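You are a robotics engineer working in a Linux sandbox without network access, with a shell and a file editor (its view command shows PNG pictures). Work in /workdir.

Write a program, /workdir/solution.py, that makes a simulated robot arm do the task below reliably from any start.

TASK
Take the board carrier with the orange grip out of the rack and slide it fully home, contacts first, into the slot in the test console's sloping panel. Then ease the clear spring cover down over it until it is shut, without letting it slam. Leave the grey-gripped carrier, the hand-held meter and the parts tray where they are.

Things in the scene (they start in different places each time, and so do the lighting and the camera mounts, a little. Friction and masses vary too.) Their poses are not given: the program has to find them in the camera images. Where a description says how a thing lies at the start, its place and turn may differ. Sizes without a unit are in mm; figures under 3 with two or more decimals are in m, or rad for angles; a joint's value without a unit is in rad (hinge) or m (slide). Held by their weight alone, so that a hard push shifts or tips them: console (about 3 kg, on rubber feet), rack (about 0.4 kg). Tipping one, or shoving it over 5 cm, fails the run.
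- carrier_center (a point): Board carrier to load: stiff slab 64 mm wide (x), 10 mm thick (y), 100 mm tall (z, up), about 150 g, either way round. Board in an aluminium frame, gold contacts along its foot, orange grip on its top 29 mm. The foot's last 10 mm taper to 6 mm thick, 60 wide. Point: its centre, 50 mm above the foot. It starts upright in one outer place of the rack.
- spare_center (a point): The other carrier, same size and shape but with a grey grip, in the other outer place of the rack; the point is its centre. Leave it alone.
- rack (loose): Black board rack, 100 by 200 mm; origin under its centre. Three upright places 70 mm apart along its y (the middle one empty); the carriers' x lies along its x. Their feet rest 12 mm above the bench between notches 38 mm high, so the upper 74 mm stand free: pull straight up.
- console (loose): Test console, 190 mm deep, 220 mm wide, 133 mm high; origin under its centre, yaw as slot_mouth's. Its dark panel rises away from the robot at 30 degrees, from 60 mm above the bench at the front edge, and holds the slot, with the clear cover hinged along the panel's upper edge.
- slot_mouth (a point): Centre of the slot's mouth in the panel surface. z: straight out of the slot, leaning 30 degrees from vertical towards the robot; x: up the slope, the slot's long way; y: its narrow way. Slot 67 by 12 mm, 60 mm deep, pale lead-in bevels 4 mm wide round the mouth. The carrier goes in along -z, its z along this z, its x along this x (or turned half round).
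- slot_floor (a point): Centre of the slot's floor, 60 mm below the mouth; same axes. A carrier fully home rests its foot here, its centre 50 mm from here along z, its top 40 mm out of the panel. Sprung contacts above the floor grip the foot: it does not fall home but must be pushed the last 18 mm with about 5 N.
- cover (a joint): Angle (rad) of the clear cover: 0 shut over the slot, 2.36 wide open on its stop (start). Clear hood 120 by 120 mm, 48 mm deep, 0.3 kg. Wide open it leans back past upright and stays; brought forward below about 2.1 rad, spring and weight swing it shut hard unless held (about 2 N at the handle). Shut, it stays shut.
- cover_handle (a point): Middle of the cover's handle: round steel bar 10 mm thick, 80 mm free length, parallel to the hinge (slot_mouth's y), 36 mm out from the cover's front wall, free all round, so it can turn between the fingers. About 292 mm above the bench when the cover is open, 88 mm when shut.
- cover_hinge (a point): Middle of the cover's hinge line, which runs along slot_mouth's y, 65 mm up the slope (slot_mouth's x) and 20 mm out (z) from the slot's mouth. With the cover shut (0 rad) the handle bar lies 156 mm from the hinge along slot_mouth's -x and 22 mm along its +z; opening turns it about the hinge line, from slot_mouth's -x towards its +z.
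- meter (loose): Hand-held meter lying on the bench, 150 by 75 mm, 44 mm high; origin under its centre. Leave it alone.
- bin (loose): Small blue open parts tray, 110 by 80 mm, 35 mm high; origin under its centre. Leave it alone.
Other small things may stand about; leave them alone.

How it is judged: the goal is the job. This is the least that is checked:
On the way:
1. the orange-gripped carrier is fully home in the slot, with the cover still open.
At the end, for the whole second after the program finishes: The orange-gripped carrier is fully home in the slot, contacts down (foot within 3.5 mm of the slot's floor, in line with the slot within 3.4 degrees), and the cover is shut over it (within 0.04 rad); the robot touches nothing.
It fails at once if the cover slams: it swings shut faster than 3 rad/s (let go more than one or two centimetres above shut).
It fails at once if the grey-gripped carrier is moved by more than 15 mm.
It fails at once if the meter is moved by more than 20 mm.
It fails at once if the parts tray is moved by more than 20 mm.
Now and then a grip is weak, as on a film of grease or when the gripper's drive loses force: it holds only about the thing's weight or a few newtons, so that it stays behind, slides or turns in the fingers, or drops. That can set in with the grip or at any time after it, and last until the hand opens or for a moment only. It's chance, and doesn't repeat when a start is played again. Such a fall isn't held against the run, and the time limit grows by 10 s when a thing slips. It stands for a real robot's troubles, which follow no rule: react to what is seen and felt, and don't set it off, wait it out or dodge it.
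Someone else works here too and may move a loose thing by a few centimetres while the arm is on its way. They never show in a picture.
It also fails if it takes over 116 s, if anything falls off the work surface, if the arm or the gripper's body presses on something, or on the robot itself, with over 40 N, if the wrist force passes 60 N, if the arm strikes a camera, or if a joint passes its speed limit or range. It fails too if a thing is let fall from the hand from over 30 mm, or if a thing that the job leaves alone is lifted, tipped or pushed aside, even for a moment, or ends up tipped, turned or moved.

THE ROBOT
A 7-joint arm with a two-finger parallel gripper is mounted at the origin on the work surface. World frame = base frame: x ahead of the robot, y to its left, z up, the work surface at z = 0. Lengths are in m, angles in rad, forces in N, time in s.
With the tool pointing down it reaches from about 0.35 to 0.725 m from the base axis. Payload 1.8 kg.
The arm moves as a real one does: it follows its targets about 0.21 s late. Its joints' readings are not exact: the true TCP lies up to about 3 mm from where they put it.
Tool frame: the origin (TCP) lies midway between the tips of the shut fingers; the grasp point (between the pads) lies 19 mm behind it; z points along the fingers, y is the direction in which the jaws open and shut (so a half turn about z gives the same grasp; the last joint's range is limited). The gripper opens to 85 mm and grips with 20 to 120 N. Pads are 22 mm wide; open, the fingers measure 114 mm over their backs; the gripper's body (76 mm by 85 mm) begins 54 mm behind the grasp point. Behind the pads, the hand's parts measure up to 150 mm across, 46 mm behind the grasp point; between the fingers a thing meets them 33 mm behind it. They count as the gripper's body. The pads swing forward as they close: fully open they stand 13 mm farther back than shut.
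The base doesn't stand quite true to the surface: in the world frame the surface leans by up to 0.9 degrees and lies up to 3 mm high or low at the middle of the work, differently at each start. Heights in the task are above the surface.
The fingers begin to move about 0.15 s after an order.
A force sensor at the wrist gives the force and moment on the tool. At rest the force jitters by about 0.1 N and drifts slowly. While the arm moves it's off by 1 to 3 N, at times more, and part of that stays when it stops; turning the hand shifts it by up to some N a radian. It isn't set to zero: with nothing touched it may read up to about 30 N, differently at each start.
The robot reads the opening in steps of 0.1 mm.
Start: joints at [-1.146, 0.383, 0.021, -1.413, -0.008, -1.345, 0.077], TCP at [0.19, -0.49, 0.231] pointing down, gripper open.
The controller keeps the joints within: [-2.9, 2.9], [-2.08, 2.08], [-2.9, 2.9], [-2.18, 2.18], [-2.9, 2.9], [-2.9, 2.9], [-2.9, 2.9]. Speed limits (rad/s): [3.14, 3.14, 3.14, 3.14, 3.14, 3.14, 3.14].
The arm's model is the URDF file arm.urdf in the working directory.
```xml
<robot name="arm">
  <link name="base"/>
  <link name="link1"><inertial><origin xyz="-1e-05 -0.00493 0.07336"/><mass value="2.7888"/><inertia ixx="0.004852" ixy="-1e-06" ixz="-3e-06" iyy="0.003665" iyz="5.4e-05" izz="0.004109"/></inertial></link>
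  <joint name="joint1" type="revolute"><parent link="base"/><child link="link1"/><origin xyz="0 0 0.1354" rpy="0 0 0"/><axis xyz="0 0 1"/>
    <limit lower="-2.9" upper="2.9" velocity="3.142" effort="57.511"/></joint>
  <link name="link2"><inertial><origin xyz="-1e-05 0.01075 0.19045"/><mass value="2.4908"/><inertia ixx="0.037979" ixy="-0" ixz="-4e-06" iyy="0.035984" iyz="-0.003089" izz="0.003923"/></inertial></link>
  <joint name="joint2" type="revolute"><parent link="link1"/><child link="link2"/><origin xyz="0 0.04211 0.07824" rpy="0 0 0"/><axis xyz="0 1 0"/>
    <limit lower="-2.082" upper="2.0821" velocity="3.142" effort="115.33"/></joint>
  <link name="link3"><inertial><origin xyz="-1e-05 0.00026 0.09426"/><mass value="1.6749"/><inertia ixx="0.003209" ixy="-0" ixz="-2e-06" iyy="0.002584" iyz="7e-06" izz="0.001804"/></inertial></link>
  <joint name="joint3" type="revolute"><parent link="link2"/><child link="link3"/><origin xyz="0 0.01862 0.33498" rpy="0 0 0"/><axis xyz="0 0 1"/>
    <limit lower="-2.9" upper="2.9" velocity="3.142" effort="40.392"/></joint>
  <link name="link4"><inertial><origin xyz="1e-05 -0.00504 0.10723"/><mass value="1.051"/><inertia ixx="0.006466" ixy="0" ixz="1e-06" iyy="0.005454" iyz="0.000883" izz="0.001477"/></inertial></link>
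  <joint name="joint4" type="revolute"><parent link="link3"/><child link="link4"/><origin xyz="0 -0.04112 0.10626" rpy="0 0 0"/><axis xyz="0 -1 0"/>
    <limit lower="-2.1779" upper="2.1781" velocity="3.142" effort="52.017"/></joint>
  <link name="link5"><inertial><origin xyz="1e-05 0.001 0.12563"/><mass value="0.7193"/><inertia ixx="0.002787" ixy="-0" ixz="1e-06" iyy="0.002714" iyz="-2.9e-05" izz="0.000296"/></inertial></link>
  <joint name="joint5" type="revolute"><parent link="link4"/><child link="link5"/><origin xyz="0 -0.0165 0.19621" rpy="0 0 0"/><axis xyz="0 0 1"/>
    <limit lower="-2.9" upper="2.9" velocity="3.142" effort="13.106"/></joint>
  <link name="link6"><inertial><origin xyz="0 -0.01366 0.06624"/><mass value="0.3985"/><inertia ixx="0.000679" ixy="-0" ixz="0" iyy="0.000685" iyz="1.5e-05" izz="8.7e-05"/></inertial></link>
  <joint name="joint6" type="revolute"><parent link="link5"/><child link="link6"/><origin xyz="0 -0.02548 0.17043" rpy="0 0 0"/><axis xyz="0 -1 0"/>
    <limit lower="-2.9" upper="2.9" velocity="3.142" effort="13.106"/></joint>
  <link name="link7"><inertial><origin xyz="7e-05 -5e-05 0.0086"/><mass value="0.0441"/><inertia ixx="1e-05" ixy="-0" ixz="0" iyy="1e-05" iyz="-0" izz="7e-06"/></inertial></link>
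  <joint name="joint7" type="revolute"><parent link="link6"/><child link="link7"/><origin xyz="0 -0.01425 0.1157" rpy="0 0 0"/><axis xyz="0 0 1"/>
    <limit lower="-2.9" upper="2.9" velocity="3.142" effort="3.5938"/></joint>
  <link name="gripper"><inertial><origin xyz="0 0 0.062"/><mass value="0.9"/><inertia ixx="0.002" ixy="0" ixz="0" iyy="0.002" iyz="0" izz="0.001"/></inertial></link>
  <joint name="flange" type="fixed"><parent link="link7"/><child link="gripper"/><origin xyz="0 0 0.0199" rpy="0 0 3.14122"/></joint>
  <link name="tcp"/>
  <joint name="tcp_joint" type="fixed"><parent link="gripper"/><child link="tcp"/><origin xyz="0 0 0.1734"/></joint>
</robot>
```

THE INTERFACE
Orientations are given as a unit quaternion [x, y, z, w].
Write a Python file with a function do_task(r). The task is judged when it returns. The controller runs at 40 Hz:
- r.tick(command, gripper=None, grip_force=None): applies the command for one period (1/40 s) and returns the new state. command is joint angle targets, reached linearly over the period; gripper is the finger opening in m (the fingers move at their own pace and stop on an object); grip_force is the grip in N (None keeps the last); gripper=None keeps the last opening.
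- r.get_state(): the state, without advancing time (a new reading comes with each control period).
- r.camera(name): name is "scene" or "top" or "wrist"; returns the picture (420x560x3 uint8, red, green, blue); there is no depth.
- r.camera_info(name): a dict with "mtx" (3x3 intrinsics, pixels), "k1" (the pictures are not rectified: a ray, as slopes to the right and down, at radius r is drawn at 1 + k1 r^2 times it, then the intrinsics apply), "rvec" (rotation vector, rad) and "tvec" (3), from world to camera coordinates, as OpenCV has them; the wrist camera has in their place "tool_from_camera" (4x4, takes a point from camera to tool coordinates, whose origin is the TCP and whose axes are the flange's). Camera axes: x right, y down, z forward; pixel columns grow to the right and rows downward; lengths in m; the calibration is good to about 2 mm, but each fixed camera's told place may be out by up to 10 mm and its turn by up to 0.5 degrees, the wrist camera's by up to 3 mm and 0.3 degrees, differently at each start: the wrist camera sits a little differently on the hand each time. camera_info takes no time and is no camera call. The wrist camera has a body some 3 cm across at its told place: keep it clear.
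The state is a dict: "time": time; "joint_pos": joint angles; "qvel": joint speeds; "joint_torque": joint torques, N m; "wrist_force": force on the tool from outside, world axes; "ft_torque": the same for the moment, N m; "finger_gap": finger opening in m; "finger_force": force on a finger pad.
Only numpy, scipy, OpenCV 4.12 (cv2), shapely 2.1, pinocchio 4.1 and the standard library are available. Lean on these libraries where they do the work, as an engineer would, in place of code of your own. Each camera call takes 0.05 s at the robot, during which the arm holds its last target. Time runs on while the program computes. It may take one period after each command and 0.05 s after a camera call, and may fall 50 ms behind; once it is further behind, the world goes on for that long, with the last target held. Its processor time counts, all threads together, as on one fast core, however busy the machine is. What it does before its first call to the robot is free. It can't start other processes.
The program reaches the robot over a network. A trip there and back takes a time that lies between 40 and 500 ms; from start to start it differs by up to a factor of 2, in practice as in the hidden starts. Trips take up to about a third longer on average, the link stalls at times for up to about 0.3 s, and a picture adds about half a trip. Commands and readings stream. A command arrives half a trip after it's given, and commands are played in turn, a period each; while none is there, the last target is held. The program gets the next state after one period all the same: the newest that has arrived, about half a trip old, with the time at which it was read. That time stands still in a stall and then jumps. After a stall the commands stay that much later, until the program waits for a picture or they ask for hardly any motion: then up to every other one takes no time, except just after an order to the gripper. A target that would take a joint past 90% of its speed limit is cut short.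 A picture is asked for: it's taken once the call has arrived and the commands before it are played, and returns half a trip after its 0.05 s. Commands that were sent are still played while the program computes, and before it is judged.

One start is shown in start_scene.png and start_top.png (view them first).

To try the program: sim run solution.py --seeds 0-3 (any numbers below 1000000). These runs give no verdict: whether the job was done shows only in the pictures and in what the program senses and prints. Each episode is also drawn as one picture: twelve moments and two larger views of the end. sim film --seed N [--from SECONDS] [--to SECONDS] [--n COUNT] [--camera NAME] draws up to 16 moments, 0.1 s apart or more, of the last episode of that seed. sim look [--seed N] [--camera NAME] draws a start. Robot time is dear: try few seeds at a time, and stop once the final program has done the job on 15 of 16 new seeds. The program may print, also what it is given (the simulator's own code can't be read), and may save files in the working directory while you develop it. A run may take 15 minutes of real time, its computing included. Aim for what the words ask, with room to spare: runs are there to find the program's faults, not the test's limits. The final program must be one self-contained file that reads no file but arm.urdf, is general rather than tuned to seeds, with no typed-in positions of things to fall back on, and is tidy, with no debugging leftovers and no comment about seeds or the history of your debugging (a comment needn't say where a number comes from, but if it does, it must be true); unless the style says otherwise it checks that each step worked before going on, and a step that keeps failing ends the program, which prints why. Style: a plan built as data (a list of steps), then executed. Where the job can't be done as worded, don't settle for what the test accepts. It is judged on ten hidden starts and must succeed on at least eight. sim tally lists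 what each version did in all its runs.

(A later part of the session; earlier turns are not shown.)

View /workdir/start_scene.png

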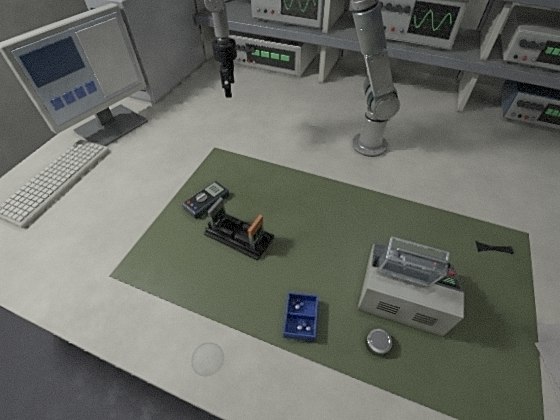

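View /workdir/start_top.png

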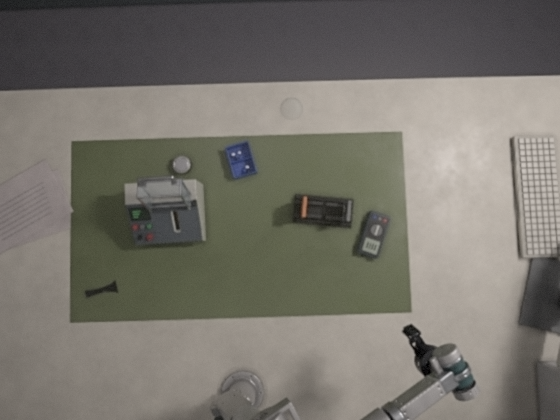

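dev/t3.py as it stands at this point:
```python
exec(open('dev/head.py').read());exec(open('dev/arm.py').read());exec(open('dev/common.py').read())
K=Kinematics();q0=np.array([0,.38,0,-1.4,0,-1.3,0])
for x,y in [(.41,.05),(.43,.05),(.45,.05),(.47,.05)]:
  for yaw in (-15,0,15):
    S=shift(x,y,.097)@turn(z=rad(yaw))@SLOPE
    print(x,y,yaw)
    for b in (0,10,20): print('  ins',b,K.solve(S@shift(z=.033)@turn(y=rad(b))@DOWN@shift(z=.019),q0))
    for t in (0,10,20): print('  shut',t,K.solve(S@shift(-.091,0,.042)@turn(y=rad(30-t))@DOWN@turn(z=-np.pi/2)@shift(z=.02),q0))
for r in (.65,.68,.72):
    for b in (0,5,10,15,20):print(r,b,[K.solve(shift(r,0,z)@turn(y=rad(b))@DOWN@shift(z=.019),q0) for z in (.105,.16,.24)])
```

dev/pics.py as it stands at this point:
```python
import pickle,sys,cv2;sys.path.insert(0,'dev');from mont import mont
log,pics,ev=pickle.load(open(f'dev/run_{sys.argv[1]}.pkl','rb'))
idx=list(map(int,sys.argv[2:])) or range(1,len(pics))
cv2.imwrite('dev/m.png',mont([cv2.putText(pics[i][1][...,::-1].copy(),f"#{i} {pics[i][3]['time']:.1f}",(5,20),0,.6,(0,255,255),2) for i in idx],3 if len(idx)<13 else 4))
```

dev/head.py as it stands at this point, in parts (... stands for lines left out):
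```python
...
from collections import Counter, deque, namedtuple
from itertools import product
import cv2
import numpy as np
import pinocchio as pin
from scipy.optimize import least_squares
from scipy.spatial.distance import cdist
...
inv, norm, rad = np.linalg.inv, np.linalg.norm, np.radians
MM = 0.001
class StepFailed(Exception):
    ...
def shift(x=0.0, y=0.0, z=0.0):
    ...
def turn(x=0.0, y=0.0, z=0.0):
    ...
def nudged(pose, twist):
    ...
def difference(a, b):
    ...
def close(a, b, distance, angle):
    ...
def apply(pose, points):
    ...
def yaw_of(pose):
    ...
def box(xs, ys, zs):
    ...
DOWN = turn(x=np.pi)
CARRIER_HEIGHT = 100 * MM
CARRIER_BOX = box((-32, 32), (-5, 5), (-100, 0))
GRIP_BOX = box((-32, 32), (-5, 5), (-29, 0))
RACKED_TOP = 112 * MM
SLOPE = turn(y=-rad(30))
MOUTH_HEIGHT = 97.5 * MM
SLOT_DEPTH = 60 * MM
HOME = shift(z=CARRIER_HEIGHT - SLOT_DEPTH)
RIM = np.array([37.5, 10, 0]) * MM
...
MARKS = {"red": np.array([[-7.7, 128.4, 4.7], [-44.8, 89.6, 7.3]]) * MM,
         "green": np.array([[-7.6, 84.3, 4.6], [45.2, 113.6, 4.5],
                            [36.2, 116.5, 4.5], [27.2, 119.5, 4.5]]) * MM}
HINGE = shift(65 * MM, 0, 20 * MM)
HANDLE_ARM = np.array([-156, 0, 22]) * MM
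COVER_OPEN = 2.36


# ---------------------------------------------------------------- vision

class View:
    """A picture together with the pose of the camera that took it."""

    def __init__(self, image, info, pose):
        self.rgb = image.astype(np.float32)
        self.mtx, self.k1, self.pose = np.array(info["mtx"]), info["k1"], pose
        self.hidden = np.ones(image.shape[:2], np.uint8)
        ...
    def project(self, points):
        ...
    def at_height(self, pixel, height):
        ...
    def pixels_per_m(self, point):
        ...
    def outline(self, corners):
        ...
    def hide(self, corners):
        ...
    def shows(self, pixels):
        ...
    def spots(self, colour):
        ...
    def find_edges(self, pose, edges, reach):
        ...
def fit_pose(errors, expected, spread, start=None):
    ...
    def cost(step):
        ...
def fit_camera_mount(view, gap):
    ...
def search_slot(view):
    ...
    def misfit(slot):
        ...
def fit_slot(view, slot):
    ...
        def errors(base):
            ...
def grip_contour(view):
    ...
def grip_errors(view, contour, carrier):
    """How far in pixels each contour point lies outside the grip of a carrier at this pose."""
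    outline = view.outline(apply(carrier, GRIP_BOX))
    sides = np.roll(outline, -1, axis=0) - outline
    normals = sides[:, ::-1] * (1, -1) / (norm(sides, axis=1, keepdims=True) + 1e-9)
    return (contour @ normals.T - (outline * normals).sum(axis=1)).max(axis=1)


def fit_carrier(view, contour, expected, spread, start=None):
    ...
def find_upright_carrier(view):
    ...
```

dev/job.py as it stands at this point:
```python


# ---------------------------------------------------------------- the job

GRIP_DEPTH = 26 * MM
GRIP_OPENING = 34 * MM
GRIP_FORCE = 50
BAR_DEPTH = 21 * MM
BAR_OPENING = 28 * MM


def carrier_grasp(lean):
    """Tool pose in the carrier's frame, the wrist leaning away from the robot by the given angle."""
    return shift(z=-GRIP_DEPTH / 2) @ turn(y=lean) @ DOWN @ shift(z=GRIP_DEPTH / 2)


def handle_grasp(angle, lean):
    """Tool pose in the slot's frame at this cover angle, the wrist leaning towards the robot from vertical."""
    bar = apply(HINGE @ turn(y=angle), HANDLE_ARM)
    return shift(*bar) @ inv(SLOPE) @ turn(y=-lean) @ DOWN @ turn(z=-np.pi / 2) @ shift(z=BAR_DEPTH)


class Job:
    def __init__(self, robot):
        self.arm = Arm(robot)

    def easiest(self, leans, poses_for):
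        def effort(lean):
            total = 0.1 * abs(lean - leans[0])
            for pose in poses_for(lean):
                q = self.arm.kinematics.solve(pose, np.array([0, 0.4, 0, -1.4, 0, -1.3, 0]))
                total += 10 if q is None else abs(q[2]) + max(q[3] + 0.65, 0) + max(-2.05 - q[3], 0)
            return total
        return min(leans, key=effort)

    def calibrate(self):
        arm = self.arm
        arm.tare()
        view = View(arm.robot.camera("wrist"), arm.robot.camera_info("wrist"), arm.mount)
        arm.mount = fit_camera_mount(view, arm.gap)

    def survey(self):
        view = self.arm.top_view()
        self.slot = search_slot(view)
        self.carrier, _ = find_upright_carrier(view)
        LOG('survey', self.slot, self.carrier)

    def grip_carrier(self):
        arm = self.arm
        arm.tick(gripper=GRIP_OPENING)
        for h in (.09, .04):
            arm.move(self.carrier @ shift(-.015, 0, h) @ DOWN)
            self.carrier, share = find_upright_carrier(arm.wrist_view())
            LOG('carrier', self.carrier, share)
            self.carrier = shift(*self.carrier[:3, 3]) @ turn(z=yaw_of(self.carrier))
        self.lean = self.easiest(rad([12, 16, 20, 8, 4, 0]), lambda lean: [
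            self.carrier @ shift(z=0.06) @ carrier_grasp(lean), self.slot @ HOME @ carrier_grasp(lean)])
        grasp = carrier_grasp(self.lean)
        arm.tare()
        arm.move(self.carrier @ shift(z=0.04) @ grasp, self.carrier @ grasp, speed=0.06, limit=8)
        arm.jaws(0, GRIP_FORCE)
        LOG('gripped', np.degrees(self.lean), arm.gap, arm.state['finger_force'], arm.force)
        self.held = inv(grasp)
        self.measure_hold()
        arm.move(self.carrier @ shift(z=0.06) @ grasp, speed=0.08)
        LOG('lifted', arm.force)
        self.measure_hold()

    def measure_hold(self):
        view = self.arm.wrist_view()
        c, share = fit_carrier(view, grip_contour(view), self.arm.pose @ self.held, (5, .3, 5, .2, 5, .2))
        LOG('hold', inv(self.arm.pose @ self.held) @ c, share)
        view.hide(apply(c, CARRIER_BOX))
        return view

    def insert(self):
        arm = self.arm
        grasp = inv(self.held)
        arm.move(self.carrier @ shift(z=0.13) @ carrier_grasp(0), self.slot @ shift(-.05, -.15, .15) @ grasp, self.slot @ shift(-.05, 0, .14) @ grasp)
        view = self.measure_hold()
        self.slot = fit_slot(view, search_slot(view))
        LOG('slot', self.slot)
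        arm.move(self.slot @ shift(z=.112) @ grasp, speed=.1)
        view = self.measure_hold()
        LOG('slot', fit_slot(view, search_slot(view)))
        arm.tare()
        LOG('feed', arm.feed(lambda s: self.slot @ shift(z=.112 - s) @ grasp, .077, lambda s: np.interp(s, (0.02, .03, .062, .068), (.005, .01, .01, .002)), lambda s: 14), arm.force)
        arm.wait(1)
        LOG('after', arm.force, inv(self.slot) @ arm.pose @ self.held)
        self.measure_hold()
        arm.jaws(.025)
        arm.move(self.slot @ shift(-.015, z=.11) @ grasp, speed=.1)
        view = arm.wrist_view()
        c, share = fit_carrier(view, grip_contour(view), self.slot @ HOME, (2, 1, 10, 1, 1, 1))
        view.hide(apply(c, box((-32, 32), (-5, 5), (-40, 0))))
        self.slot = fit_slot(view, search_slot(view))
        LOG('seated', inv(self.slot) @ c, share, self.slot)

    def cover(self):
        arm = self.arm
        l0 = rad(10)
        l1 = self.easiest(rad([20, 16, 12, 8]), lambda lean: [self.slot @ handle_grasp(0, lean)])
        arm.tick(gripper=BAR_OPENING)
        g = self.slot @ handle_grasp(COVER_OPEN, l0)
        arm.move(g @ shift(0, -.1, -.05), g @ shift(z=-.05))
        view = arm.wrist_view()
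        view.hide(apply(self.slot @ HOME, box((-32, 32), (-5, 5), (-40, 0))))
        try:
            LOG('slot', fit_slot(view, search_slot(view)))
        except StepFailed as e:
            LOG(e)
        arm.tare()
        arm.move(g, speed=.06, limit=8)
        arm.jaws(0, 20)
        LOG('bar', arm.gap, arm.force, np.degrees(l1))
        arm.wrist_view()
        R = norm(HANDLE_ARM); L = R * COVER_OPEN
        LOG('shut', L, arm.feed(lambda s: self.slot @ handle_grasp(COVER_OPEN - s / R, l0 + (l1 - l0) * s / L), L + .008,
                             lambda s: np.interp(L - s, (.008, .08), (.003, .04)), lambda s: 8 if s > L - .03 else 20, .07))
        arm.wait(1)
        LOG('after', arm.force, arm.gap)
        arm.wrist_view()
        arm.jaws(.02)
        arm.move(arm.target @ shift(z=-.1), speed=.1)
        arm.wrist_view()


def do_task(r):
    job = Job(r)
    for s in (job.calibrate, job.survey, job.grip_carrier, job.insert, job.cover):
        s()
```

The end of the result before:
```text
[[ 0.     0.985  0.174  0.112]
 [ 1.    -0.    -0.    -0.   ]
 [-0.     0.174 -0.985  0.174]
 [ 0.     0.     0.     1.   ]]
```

```bash
cd /workdir; cat dev/head.py dev/arm.py dev/job.py dev/rec.py > dev/try.py; sim run dev/try.py --seeds 0; python3 dev/pics.py 897877
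```

View /workdir/dev/m.png

```text
seed 0: stopped at 10.69 s: the program stopped with an error, or used up its computing time (10.69 s, 0.05 s of it while the program computed)
  peaks (forces smoothed over 0.04 s; joint_speed as a share of its limit): {'wrist_N': 3.12, 'joint_speed': 0.17}
  printed:
    Traceback (most recent call last):
      File "/workdir/dev/try.py", line 638, in do_task
        try:_do(rec)
            ~~~^^^^^
      File "/workdir/dev/try.py", line 616, in do_task
        s()
        ~^^
      File "/workdir/dev/try.py", line 564, in insert
        arm.move(self.carrier @ shift(z=0.13) @ carrier_grasp(0), self.slot @ shift(-.05, -.15, .15) @ grasp, self.slot @ shift(-.05, 0, .14) @ grasp)
        ~~~~~~~~^^^^^^^^^^^^^^^^^^^^^^^^^^^^^^^^^^^^^^^^^^^^^^^^^^^^^^^^^^^^^^^^^^^^^^^^^^^^^^^^^^^^^^^^^^^^^^^^^^^^^^^^^^^^^^^^^^^^^^^^^^^^^^^^^^^^^^
      File "/workdir/dev/try.py", line 414, in move
        path.append(self.joints_for(nudged(start, twist * i / count), path[-1]))
                    ~~~~~~~~~~~~~~~^^^^^^^^^^^^^^^^^^^^^^^^^^^^^^^^^^^^^^^^^^^^
      File "/workdir/dev/try.py", line 435, in joints_for
        raise StepFailed("the pose is out of the arm's reach")
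    program.StepFailed: the pose is out of the arm's reach
    key 897877
    0.7 #1 survey [472.9 165.5  97.5 -14.  -30.    0. ] [581.1 -60.1 114.6   6.6   0.   -0.9]
    4.3 #2 carrier [572.8 -65.1 115.9  10.9  -0.    2.5] 1.0
    5.8 #3 carrier [573.  -65.3 115.9  10.7  -0.1   2.3] 0.9901
    8.6 #3 gripped 12.0 0.009 52.706 [1.13 0.53 1.14]
    8.9 #4 hold [ 1.8  0.7  3.  -0.   1.1  0.2] 0.9914
    10.3 #4 lifted [ 1.4  -0.03 -2.35]
    10.6 #5 hold [ 0.5  0.1 -7.   0.2  1.  -0.2] 0.9906
seed 0 drawn, picture: /workdir/pics/film_15_0.png
1 run
```

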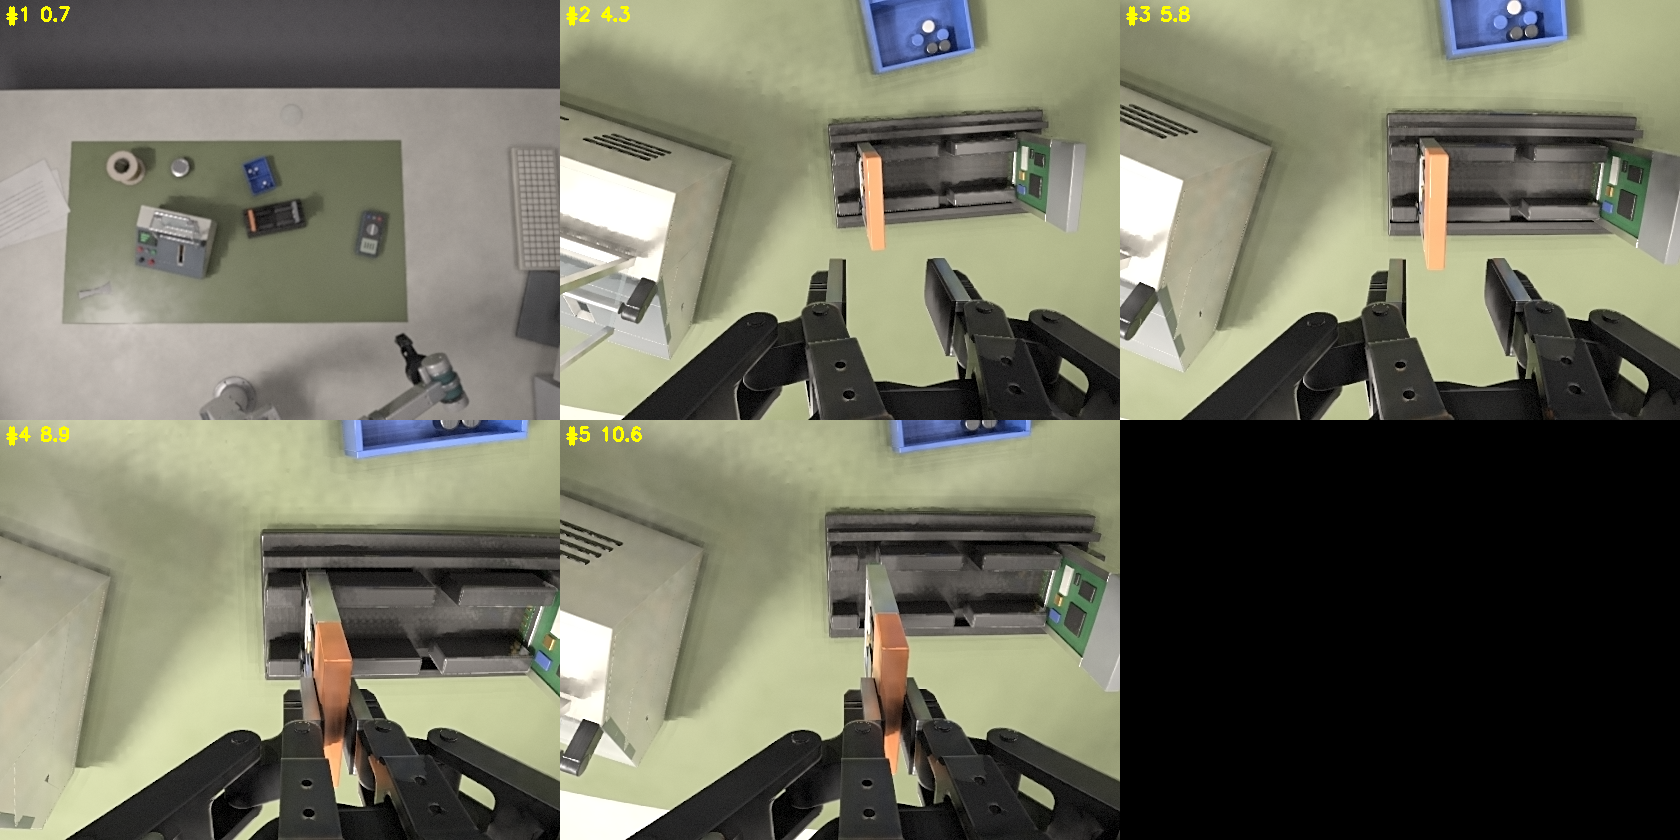

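```bash
cd /workdir; cat > dev/lg.py <<'E'
exec(open('dev/head.py').read());exec(open('dev/common.py').read())
log,pics,ev=pickle.load(open(f'dev/run_{sys.argv[1]}.pkl','rb'));t0,t1,k=float(sys.argv[2]),float(sys.argv[3]),int(sys.argv[4])
L=[l for l in log if t0<=l[2]['time']<=t1];T0=fk(L[0][2]['joint_pos']);b=np.mean([l[2]['wrist_force'] for l in L[:4]],0)@T0[:3,:3]
print('t, cmd, meas-cmd, force (tool axes), gap, ff')
for q,kw,s in L[::k]:
    T=fk(s['joint_pos']);C=fk(q);print('%.2f'%s['time'],(inv(T0)@C)[:3,3]*1e3,(inv(C)@T)[:3,3]*1e3,(s['wrist_force']@T[:3,:3]-b).round(1),'%.1f %.1f'%(s['finger_gap']*1e3,s['finger_force']))
E
python3 dev/lg.py 897877 7.9 10.5 3
cat >> dev/common.py <<'E'
def crop(im,c,pts,polys,h=70,z=6):
    x,y=(np.array(c)-h).astype(int);o=cv2.resize(np.pad(im,((200,200),(200,200),(0,0)))[y+200:y+200+2*h,x+200:x+200+2*h,::-1],None,fx=z,fy=z,interpolation=cv2.INTER_NEAREST)
    f=lambda p:np.round((np.array(p)-(x,y)+.5)*z).astype(np.int32)
    for p in polys:cv2.polylines(o,[f(p)],True,(255,0,0),1)
    for p in pts:cv2.circle(o,tuple(f(p)),2,(0,255,0),-1)
    return o
class Fake:
    def __init__(s,key):
        s.log,s.pics,s.ev=pickle.load(open(f'dev/run_{key}.pkl','rb'));s.i=0;s.arm=Arm(s)
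        s.arm.mount=fit_camera_mount(View(s.pics[0][1],s.pics[0][2],s.arm.mount),s.arm.gap)
    def get_state(s):return s.pics[s.i][3]
    def tick(s,*a,**k):return s.get_state()
    def camera(s,n):return s.pics[s.i][1]
    def camera_info(s,n):return s.pics[s.i][2]
    def view(s,i):
        s.i=i;return s.arm.wrist_view() if s.pics[i][0]=='wrist' else s.arm.top_view()
E
cat > dev/t4.py <<'E'
exec(open('dev/head.py').read());exec(open('dev/arm.py').read());exec(open('dev/common.py').read());exec(open('dev/job.py').read())
F=Fake('897877');ims=[];ge=grip_errors;held=inv(carrier_grasp(rad(12)))
for d in (0,.4,.8):
  grip_errors=lambda *a:ge(*a)-d
  for i in (2,3,4,5):
    v=F.view(i);g=grip_contour(v)
    if i<4:c,s=find_upright_carrier(v);print(d,sh(c))
    else:c,s=fit_carrier(v,g,F.arm.pose@held,(5,.3,5,.2,5,.2));print(d,sh(inv(F.arm.pose@held)@c))
    if d==.8:
        im=F.pics[i][1].copy();im[v.hidden>0,2]=120
        ims.append(crop(im,(325,225),g,[v.outline(apply(c,GRIP_BOX)),v.outline(apply(c,box((-32,32),(-5,5),(-90,0))))],90,5))
cv2.imwrite('dev/m.png',mont(ims,2))
E
python3 dev/t4.py
```

View /workdir/dev/m.png

```text
t, cmd, meas-cmd, force (tool axes), gap, ff
7.92 [0.17 0.06 2.01] [-0.17 -0.06 -2.01] [ 0.2 -0.8 -0.2] 34.0 0.0
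7.99 [0.17 0.06 2.01] [-0.01 -0.04 -1.03] [-0.3  0.5  0.2] 34.0 0.0
8.07 [0.17 0.06 2.01] [ 0.07 -0.08 -0.58] [ 0.1 -0.1 -0.1] 34.0 0.0
8.14 [0.17 0.06 2.01] [ 0.09  0.02 -0.36] [ 0.1  0.2 -0.3] 34.0 0.0
8.22 [0.17 0.06 2.01] [ 0.13 -0.07 -0.24] [-0.   0.1 -0.3] 34.0 0.0
8.29 [0.17 0.06 2.01] [ 0.09 -0.03 -0.14] [ 0.2  0.1 -0.1] 34.0 0.0
8.37 [0.17 0.06 2.01] [ 0.07 -0.02 -0.11] [-0.   0.4 -0. ] 26.9 0.0
8.44 [0.17 0.06 2.01] [ 0.06 -0.09 -0.05] [-0.3 -0.1 -0.1] 15.7 0.0
8.52 [0.17 0.06 2.01] [ 0.05 -0.16 -0.19] [-0.6 -0.3 -0. ] 9.0 52.4
8.59 [0.17 0.06 2.01] [ 0.07 -0.15 -0.14] [-0.2 -0.3 -2.5] 9.0 52.9
8.93 [0.17 0.06 2.01] [ 0.07 -0.14 -0.18] [-0.4 -0.2 -1.2] 9.0 52.8
9.01 [0.13 0.06 1.85] [ 0.1  -0.12 -0.02] [-0.2 -0.2 -1.4] 9.0 52.8
9.08 [-0.27  0.06 -0.09] [ 0.51 -0.15  1.92] [-0.4 -0.2 -1.3] 9.0 52.8
9.16 [-1.27  0.06 -4.87] [ 1.53 -0.18  6.73] [-0.1 -0.2 -1.4] 9.0 52.8
9.23 [ -2.51   0.06 -10.71] [ 2.76 -0.15 12.54] [-0.3 -0.1 -1.3] 9.0 52.8
9.31 [ -3.76   0.06 -16.58] [ 4.02 -0.17 18.4 ] [-0.3  0.2 -1.5] 9.0 52.8
9.38 [ -5.     0.06 -22.45] [ 4.56 -0.28 24.37] [1.2 0.4 0.2] 9.0 52.6
9.46 [ -6.25   0.06 -28.31] [ 3.93 -1.22 29.98] [1.2 0.9 2.9] 9.0 52.3
9.53 [ -7.49   0.06 -34.18] [ 3.6  -1.62 31.59] [0.8 0.3 2.9] 9.0 52.2
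9.61 [ -8.74   0.06 -40.05] [ 4.39 -0.74 30.46] [1.4 1.1 0.4] 9.7 18.2
9.68 [ -9.98   0.06 -45.92] [ 5.12 -0.48 29.13] [1.5 1.1 3. ] 8.6 55.9
9.76 [-11.2    0.06 -51.63] [ 5.25 -0.86 28.26] [0.8 0.3 1.8] 8.6 55.9
9.83 [-12.05   0.06 -55.56] [ 5.   -0.35 25.57] [ 0.6 -0.   1.6] 8.6 55.9
9.91 [-12.29   0.05 -56.65] [ 4.07 -0.04 20.31] [ 0.2 -0.2  2.4] 8.6 55.9
9.98 [-12.29   0.05 -56.68] [ 3.   -0.48 14.3 ] [-0.2 -0.7  2.7] 8.6 55.9
10.06 [-12.29   0.05 -56.68] [ 1.88 -0.21  8.65] [ 1.1 -1.   1.5] 8.6 55.9
10.13 [-12.29   0.05 -56.68] [1.01 0.23 4.35] [1.3 0.1 2.2] 8.6 55.9
10.21 [-12.29   0.05 -56.68] [ 0.59 -0.29  2.11] [ 0.2 -0.2  2.2] 8.6 55.9
10.28 [-12.29   0.05 -56.68] [ 0.28 -0.38  1.14] [0.7 0.3 2.1] 8.6 55.9
0 [572.78 -65.13 115.93  10.91  -0.04   2.47]
0 [572.99 -65.29 115.91  10.73  -0.08   2.28]
0 [ 1.83  0.67  3.03 -0.    1.08  0.22]
0 [ 0.53  0.07 -6.95  0.23  0.95 -0.18]
0.4 [572.13 -65.3  113.51  10.97  -0.06   1.83]
0.4 [572.48 -65.41 114.23  10.8   -0.1    1.75]
0.4 [ 0.48  0.38  0.94 -0.    0.75  0.16]
0.4 [-0.46 -0.1  -8.54  0.23  0.83 -0.24]
0.8 [571.49 -65.45 111.17  11.01  -0.06   1.15]
0.8 [572.03 -65.51 112.67  10.85  -0.11   1.19]
0.8 [-0.87  0.08 -1.2   0.01  0.59  0.1 ]
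0.8 [ -1.63  -0.31 -10.41   0.2    0.62  -0.3 ]
```

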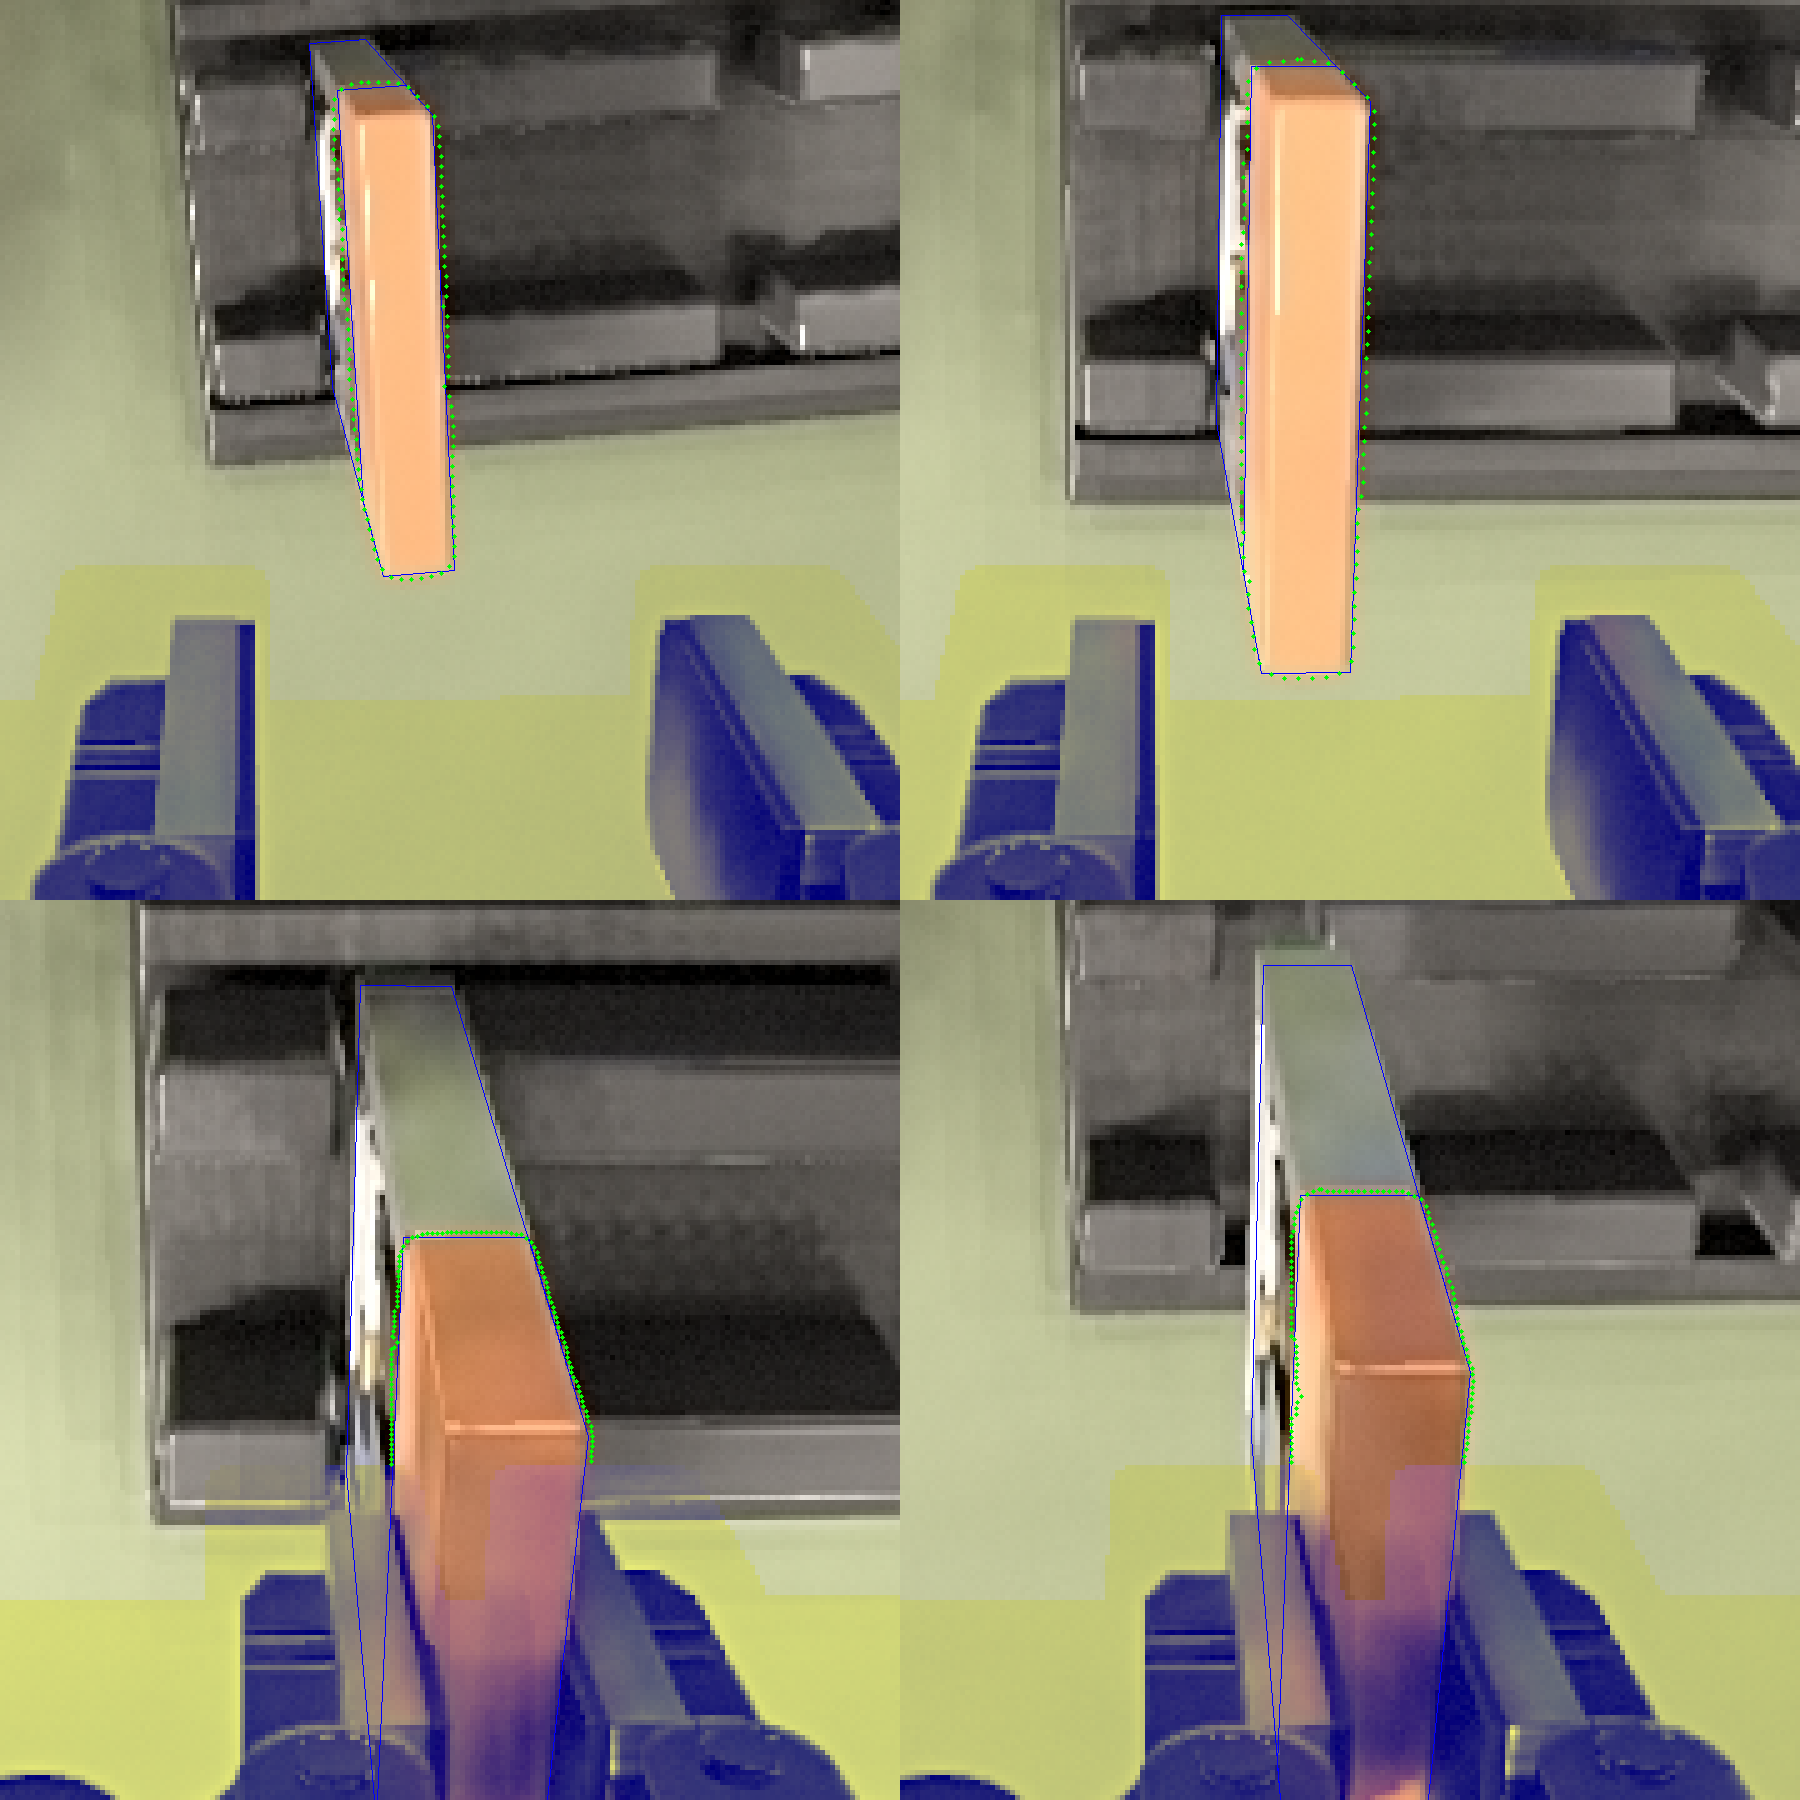

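```bash
cd /workdir; python3 - <<'E'
s=open('dev/head.py').read()
s=s.replace("(outline * normals).sum(axis=1)).max(axis=1)","(outline * normals).sum(axis=1)).max(axis=1) - COLOUR_BLEED").replace("class View:","COLOUR_BLEED = 0.4  # pixels by which a coloured patch looks larger than it is\n\n\nclass View:")
open('dev/head.py','w').write(s)
s=open('dev/job.py').read()
s=s.replace("arm.move(self.carrier @ shift(z=0.13) @ carrier_grasp(0), self.slot @ shift(-.05, -.15, .15) @ grasp, self.slot @ shift(-.05, 0, .14) @ grasp)",
"level = self.slot @ inv(SLOPE)\n        arm.move(self.carrier @ shift(z=0.14) @ carrier_grasp(0), level @ shift(-.08, -.16, .15) @ DOWN, level @ shift(-.08, 0, .13) @ turn(y=-rad(8)) @ DOWN)")
s=s.replace("        view.hide(apply(c, CARRIER_BOX))\n","        view.hide(apply(c, CARRIER_BOX))\n        self.held = inv(self.arm.pose) @ c\n")
s=s.replace("        arm.move(self.slot @ shift(z=.112)","        grasp = inv(self.held)\n        arm.move(self.slot @ shift(z=.112)").replace("(5, .3, 5, .2, 5, .2)","(8, .1, 8, .05, 8, .05)")
open('dev/job.py','w').write(s)
E
cat dev/head.py dev/arm.py dev/job.py dev/rec.py > dev/try.py; sim run dev/try.py --seeds 0-1; python3 dev/pics.py 897877
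```

View /workdir/dev/m.png

```text
seed 0: ran (46.24 s, 0.23 s of it while the program computed)
  peaks (forces smoothed over 0.04 s; joint_speed as a share of its limit): {'wrist_N': 15.46, 'joint_speed': 0.5}
  printed:
    key 897877
    0.7 #1 survey [472.9 165.5  97.5 -14.  -30.    0. ] [580.9 -60.5 114.4   9.1   0.   -1. ]
    4.3 #2 carrier [572.1 -65.4 113.5  11.1  -0.1   1.9] 1.0
    5.8 #3 carrier [572.4 -65.4 113.9  10.8  -0.1   1.5] 0.9902
    8.6 #3 gripped 12.0 0.0091 52.8679 [1.43 0.47 1.2 ]
    8.8 #4 hold [0.5 0.2 1.5 0.  1.3 0. ] 0.9825
    10.3 #4 lifted [ 1.05  0.13 -1.9 ]
    10.6 #5 hold [-1.5 -0.2 -1.8  0.  -2.9 -0. ] 0.9735
    13.8 #6 hold [-0.5 -0.2 -1.4 -0.   0.7 -0. ] 0.991
    13.9 #6 slot [466.4 157.8 103.2 -12.6 -29.9   0. ]
    15.6 #7 hold [-0.1 -0.1 -0.2  0.   0.3 -0. ] 0.8609
    15.6 #7 slot [465.9 157.9 102.6 -12.7 -30.1   0.3]
    22.5 #7 feed (0.0752, True) [-8.43  0.31 11.85]
    23.5 #7 after [-10.01   0.29  13.9 ] [-0.4  0.1 36.5 -0.   0.3 -0. ]
    23.8 #8 hold [ 0.5 -0.   0.9  0.   0.9  0. ] 1.0
    26.0 #9 seated [-1.2 -1.  37.7  0.2 -0.8  0. ] 0.9902 [466.1 158.1 102.8 -12.6 -30.    0.2]
    29.5 #10 slot [465.7 158.3 103.1 -12.8 -29.8   0.4]
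    31.9 #10 bar 0.0091 [0.84 0.35 1.16] 8.0
    41.1 #11 shut 0.3718 (0.3733, True)
    42.1 #11 after [-0.65 -4.32 11.57] 0.0091
seed 1: ran (49.66 s, 0.23 s of it while the program computed)
  peaks (forces smoothed over 0.04 s; joint_speed as a share of its limit): {'wrist_N': 11.56, 'joint_speed': 0.41}
  printed:
    key 342283
    0.8 #1 survey [542.9  73.7  97.5  10.  -30.    0. ] [ 599.1 -269.8  114.5   -4.2    0.     0.9]
    4.1 #2 carrier [ 606.3 -282.4  109.7   -5.6   -0.     1.4] 0.9909
    5.7 #3 carrier [ 605.9 -283.1  109.4   -5.6   -0.1    1.3] 0.9901
    8.6 #3 gripped 12.0 0.0091 52.9557 [ 1.48 -0.43  0.09]
    8.9 #4 hold [1.7 0.3 3.7 0.  1.9 0.1] 0.8889
    10.4 #4 lifted [ 1.53 -0.26 -2.6 ]
    10.8 #5 hold [-1.5 -0.1 -2.1  0.  -1.9 -0. ] 0.8783
    14.1 #6 hold [-1.  -0.3 -1.7 -0.  -0.1 -0. ] 0.9911
    14.1 #6 slot [551.9  60.8  99.1  11.1 -30.   -0.1]
    16.0 #7 hold [ 0.  -0.1  0.   0.   0.4 -0. ] 0.8333
    16.1 #7 slot [552.2  60.3  98.1  11.  -30.1  -0.1]
    25.0 #7 feed (0.0763, True) [-4.68 -0.77  7.99]
    26.0 #7 after [-4.63 -0.79  8.22] [ 0.1 -0.2 35.8 -0.   0.4 -0. ]
    26.4 #8 hold [ 0.7 -0.   1.2  0.   0.8 -0. ] 0.9561
    28.7 #9 seated [-2.  -1.7 34.3 -0.5 -0.   1.8] 0.9703 [552.1  60.3  97.9  11.  -29.8  -0.1]
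    32.1 #10 slot [552.7  60.3  99.   11.  -29.9  -0. ]
    34.5 #10 bar 0.009 [ 0.96 -0.03  1.6 ] 12.0
    43.9 #11 shut 0.3718 (0.3704, True)
    44.9 #11 after [ 1.03 -2.65 11.15] 0.009
seed 0 drawn, picture: /workdir/pics/film_17_0.png
seed 1 drawn, picture: /workdir/pics/film_17_1.png
2 run
```

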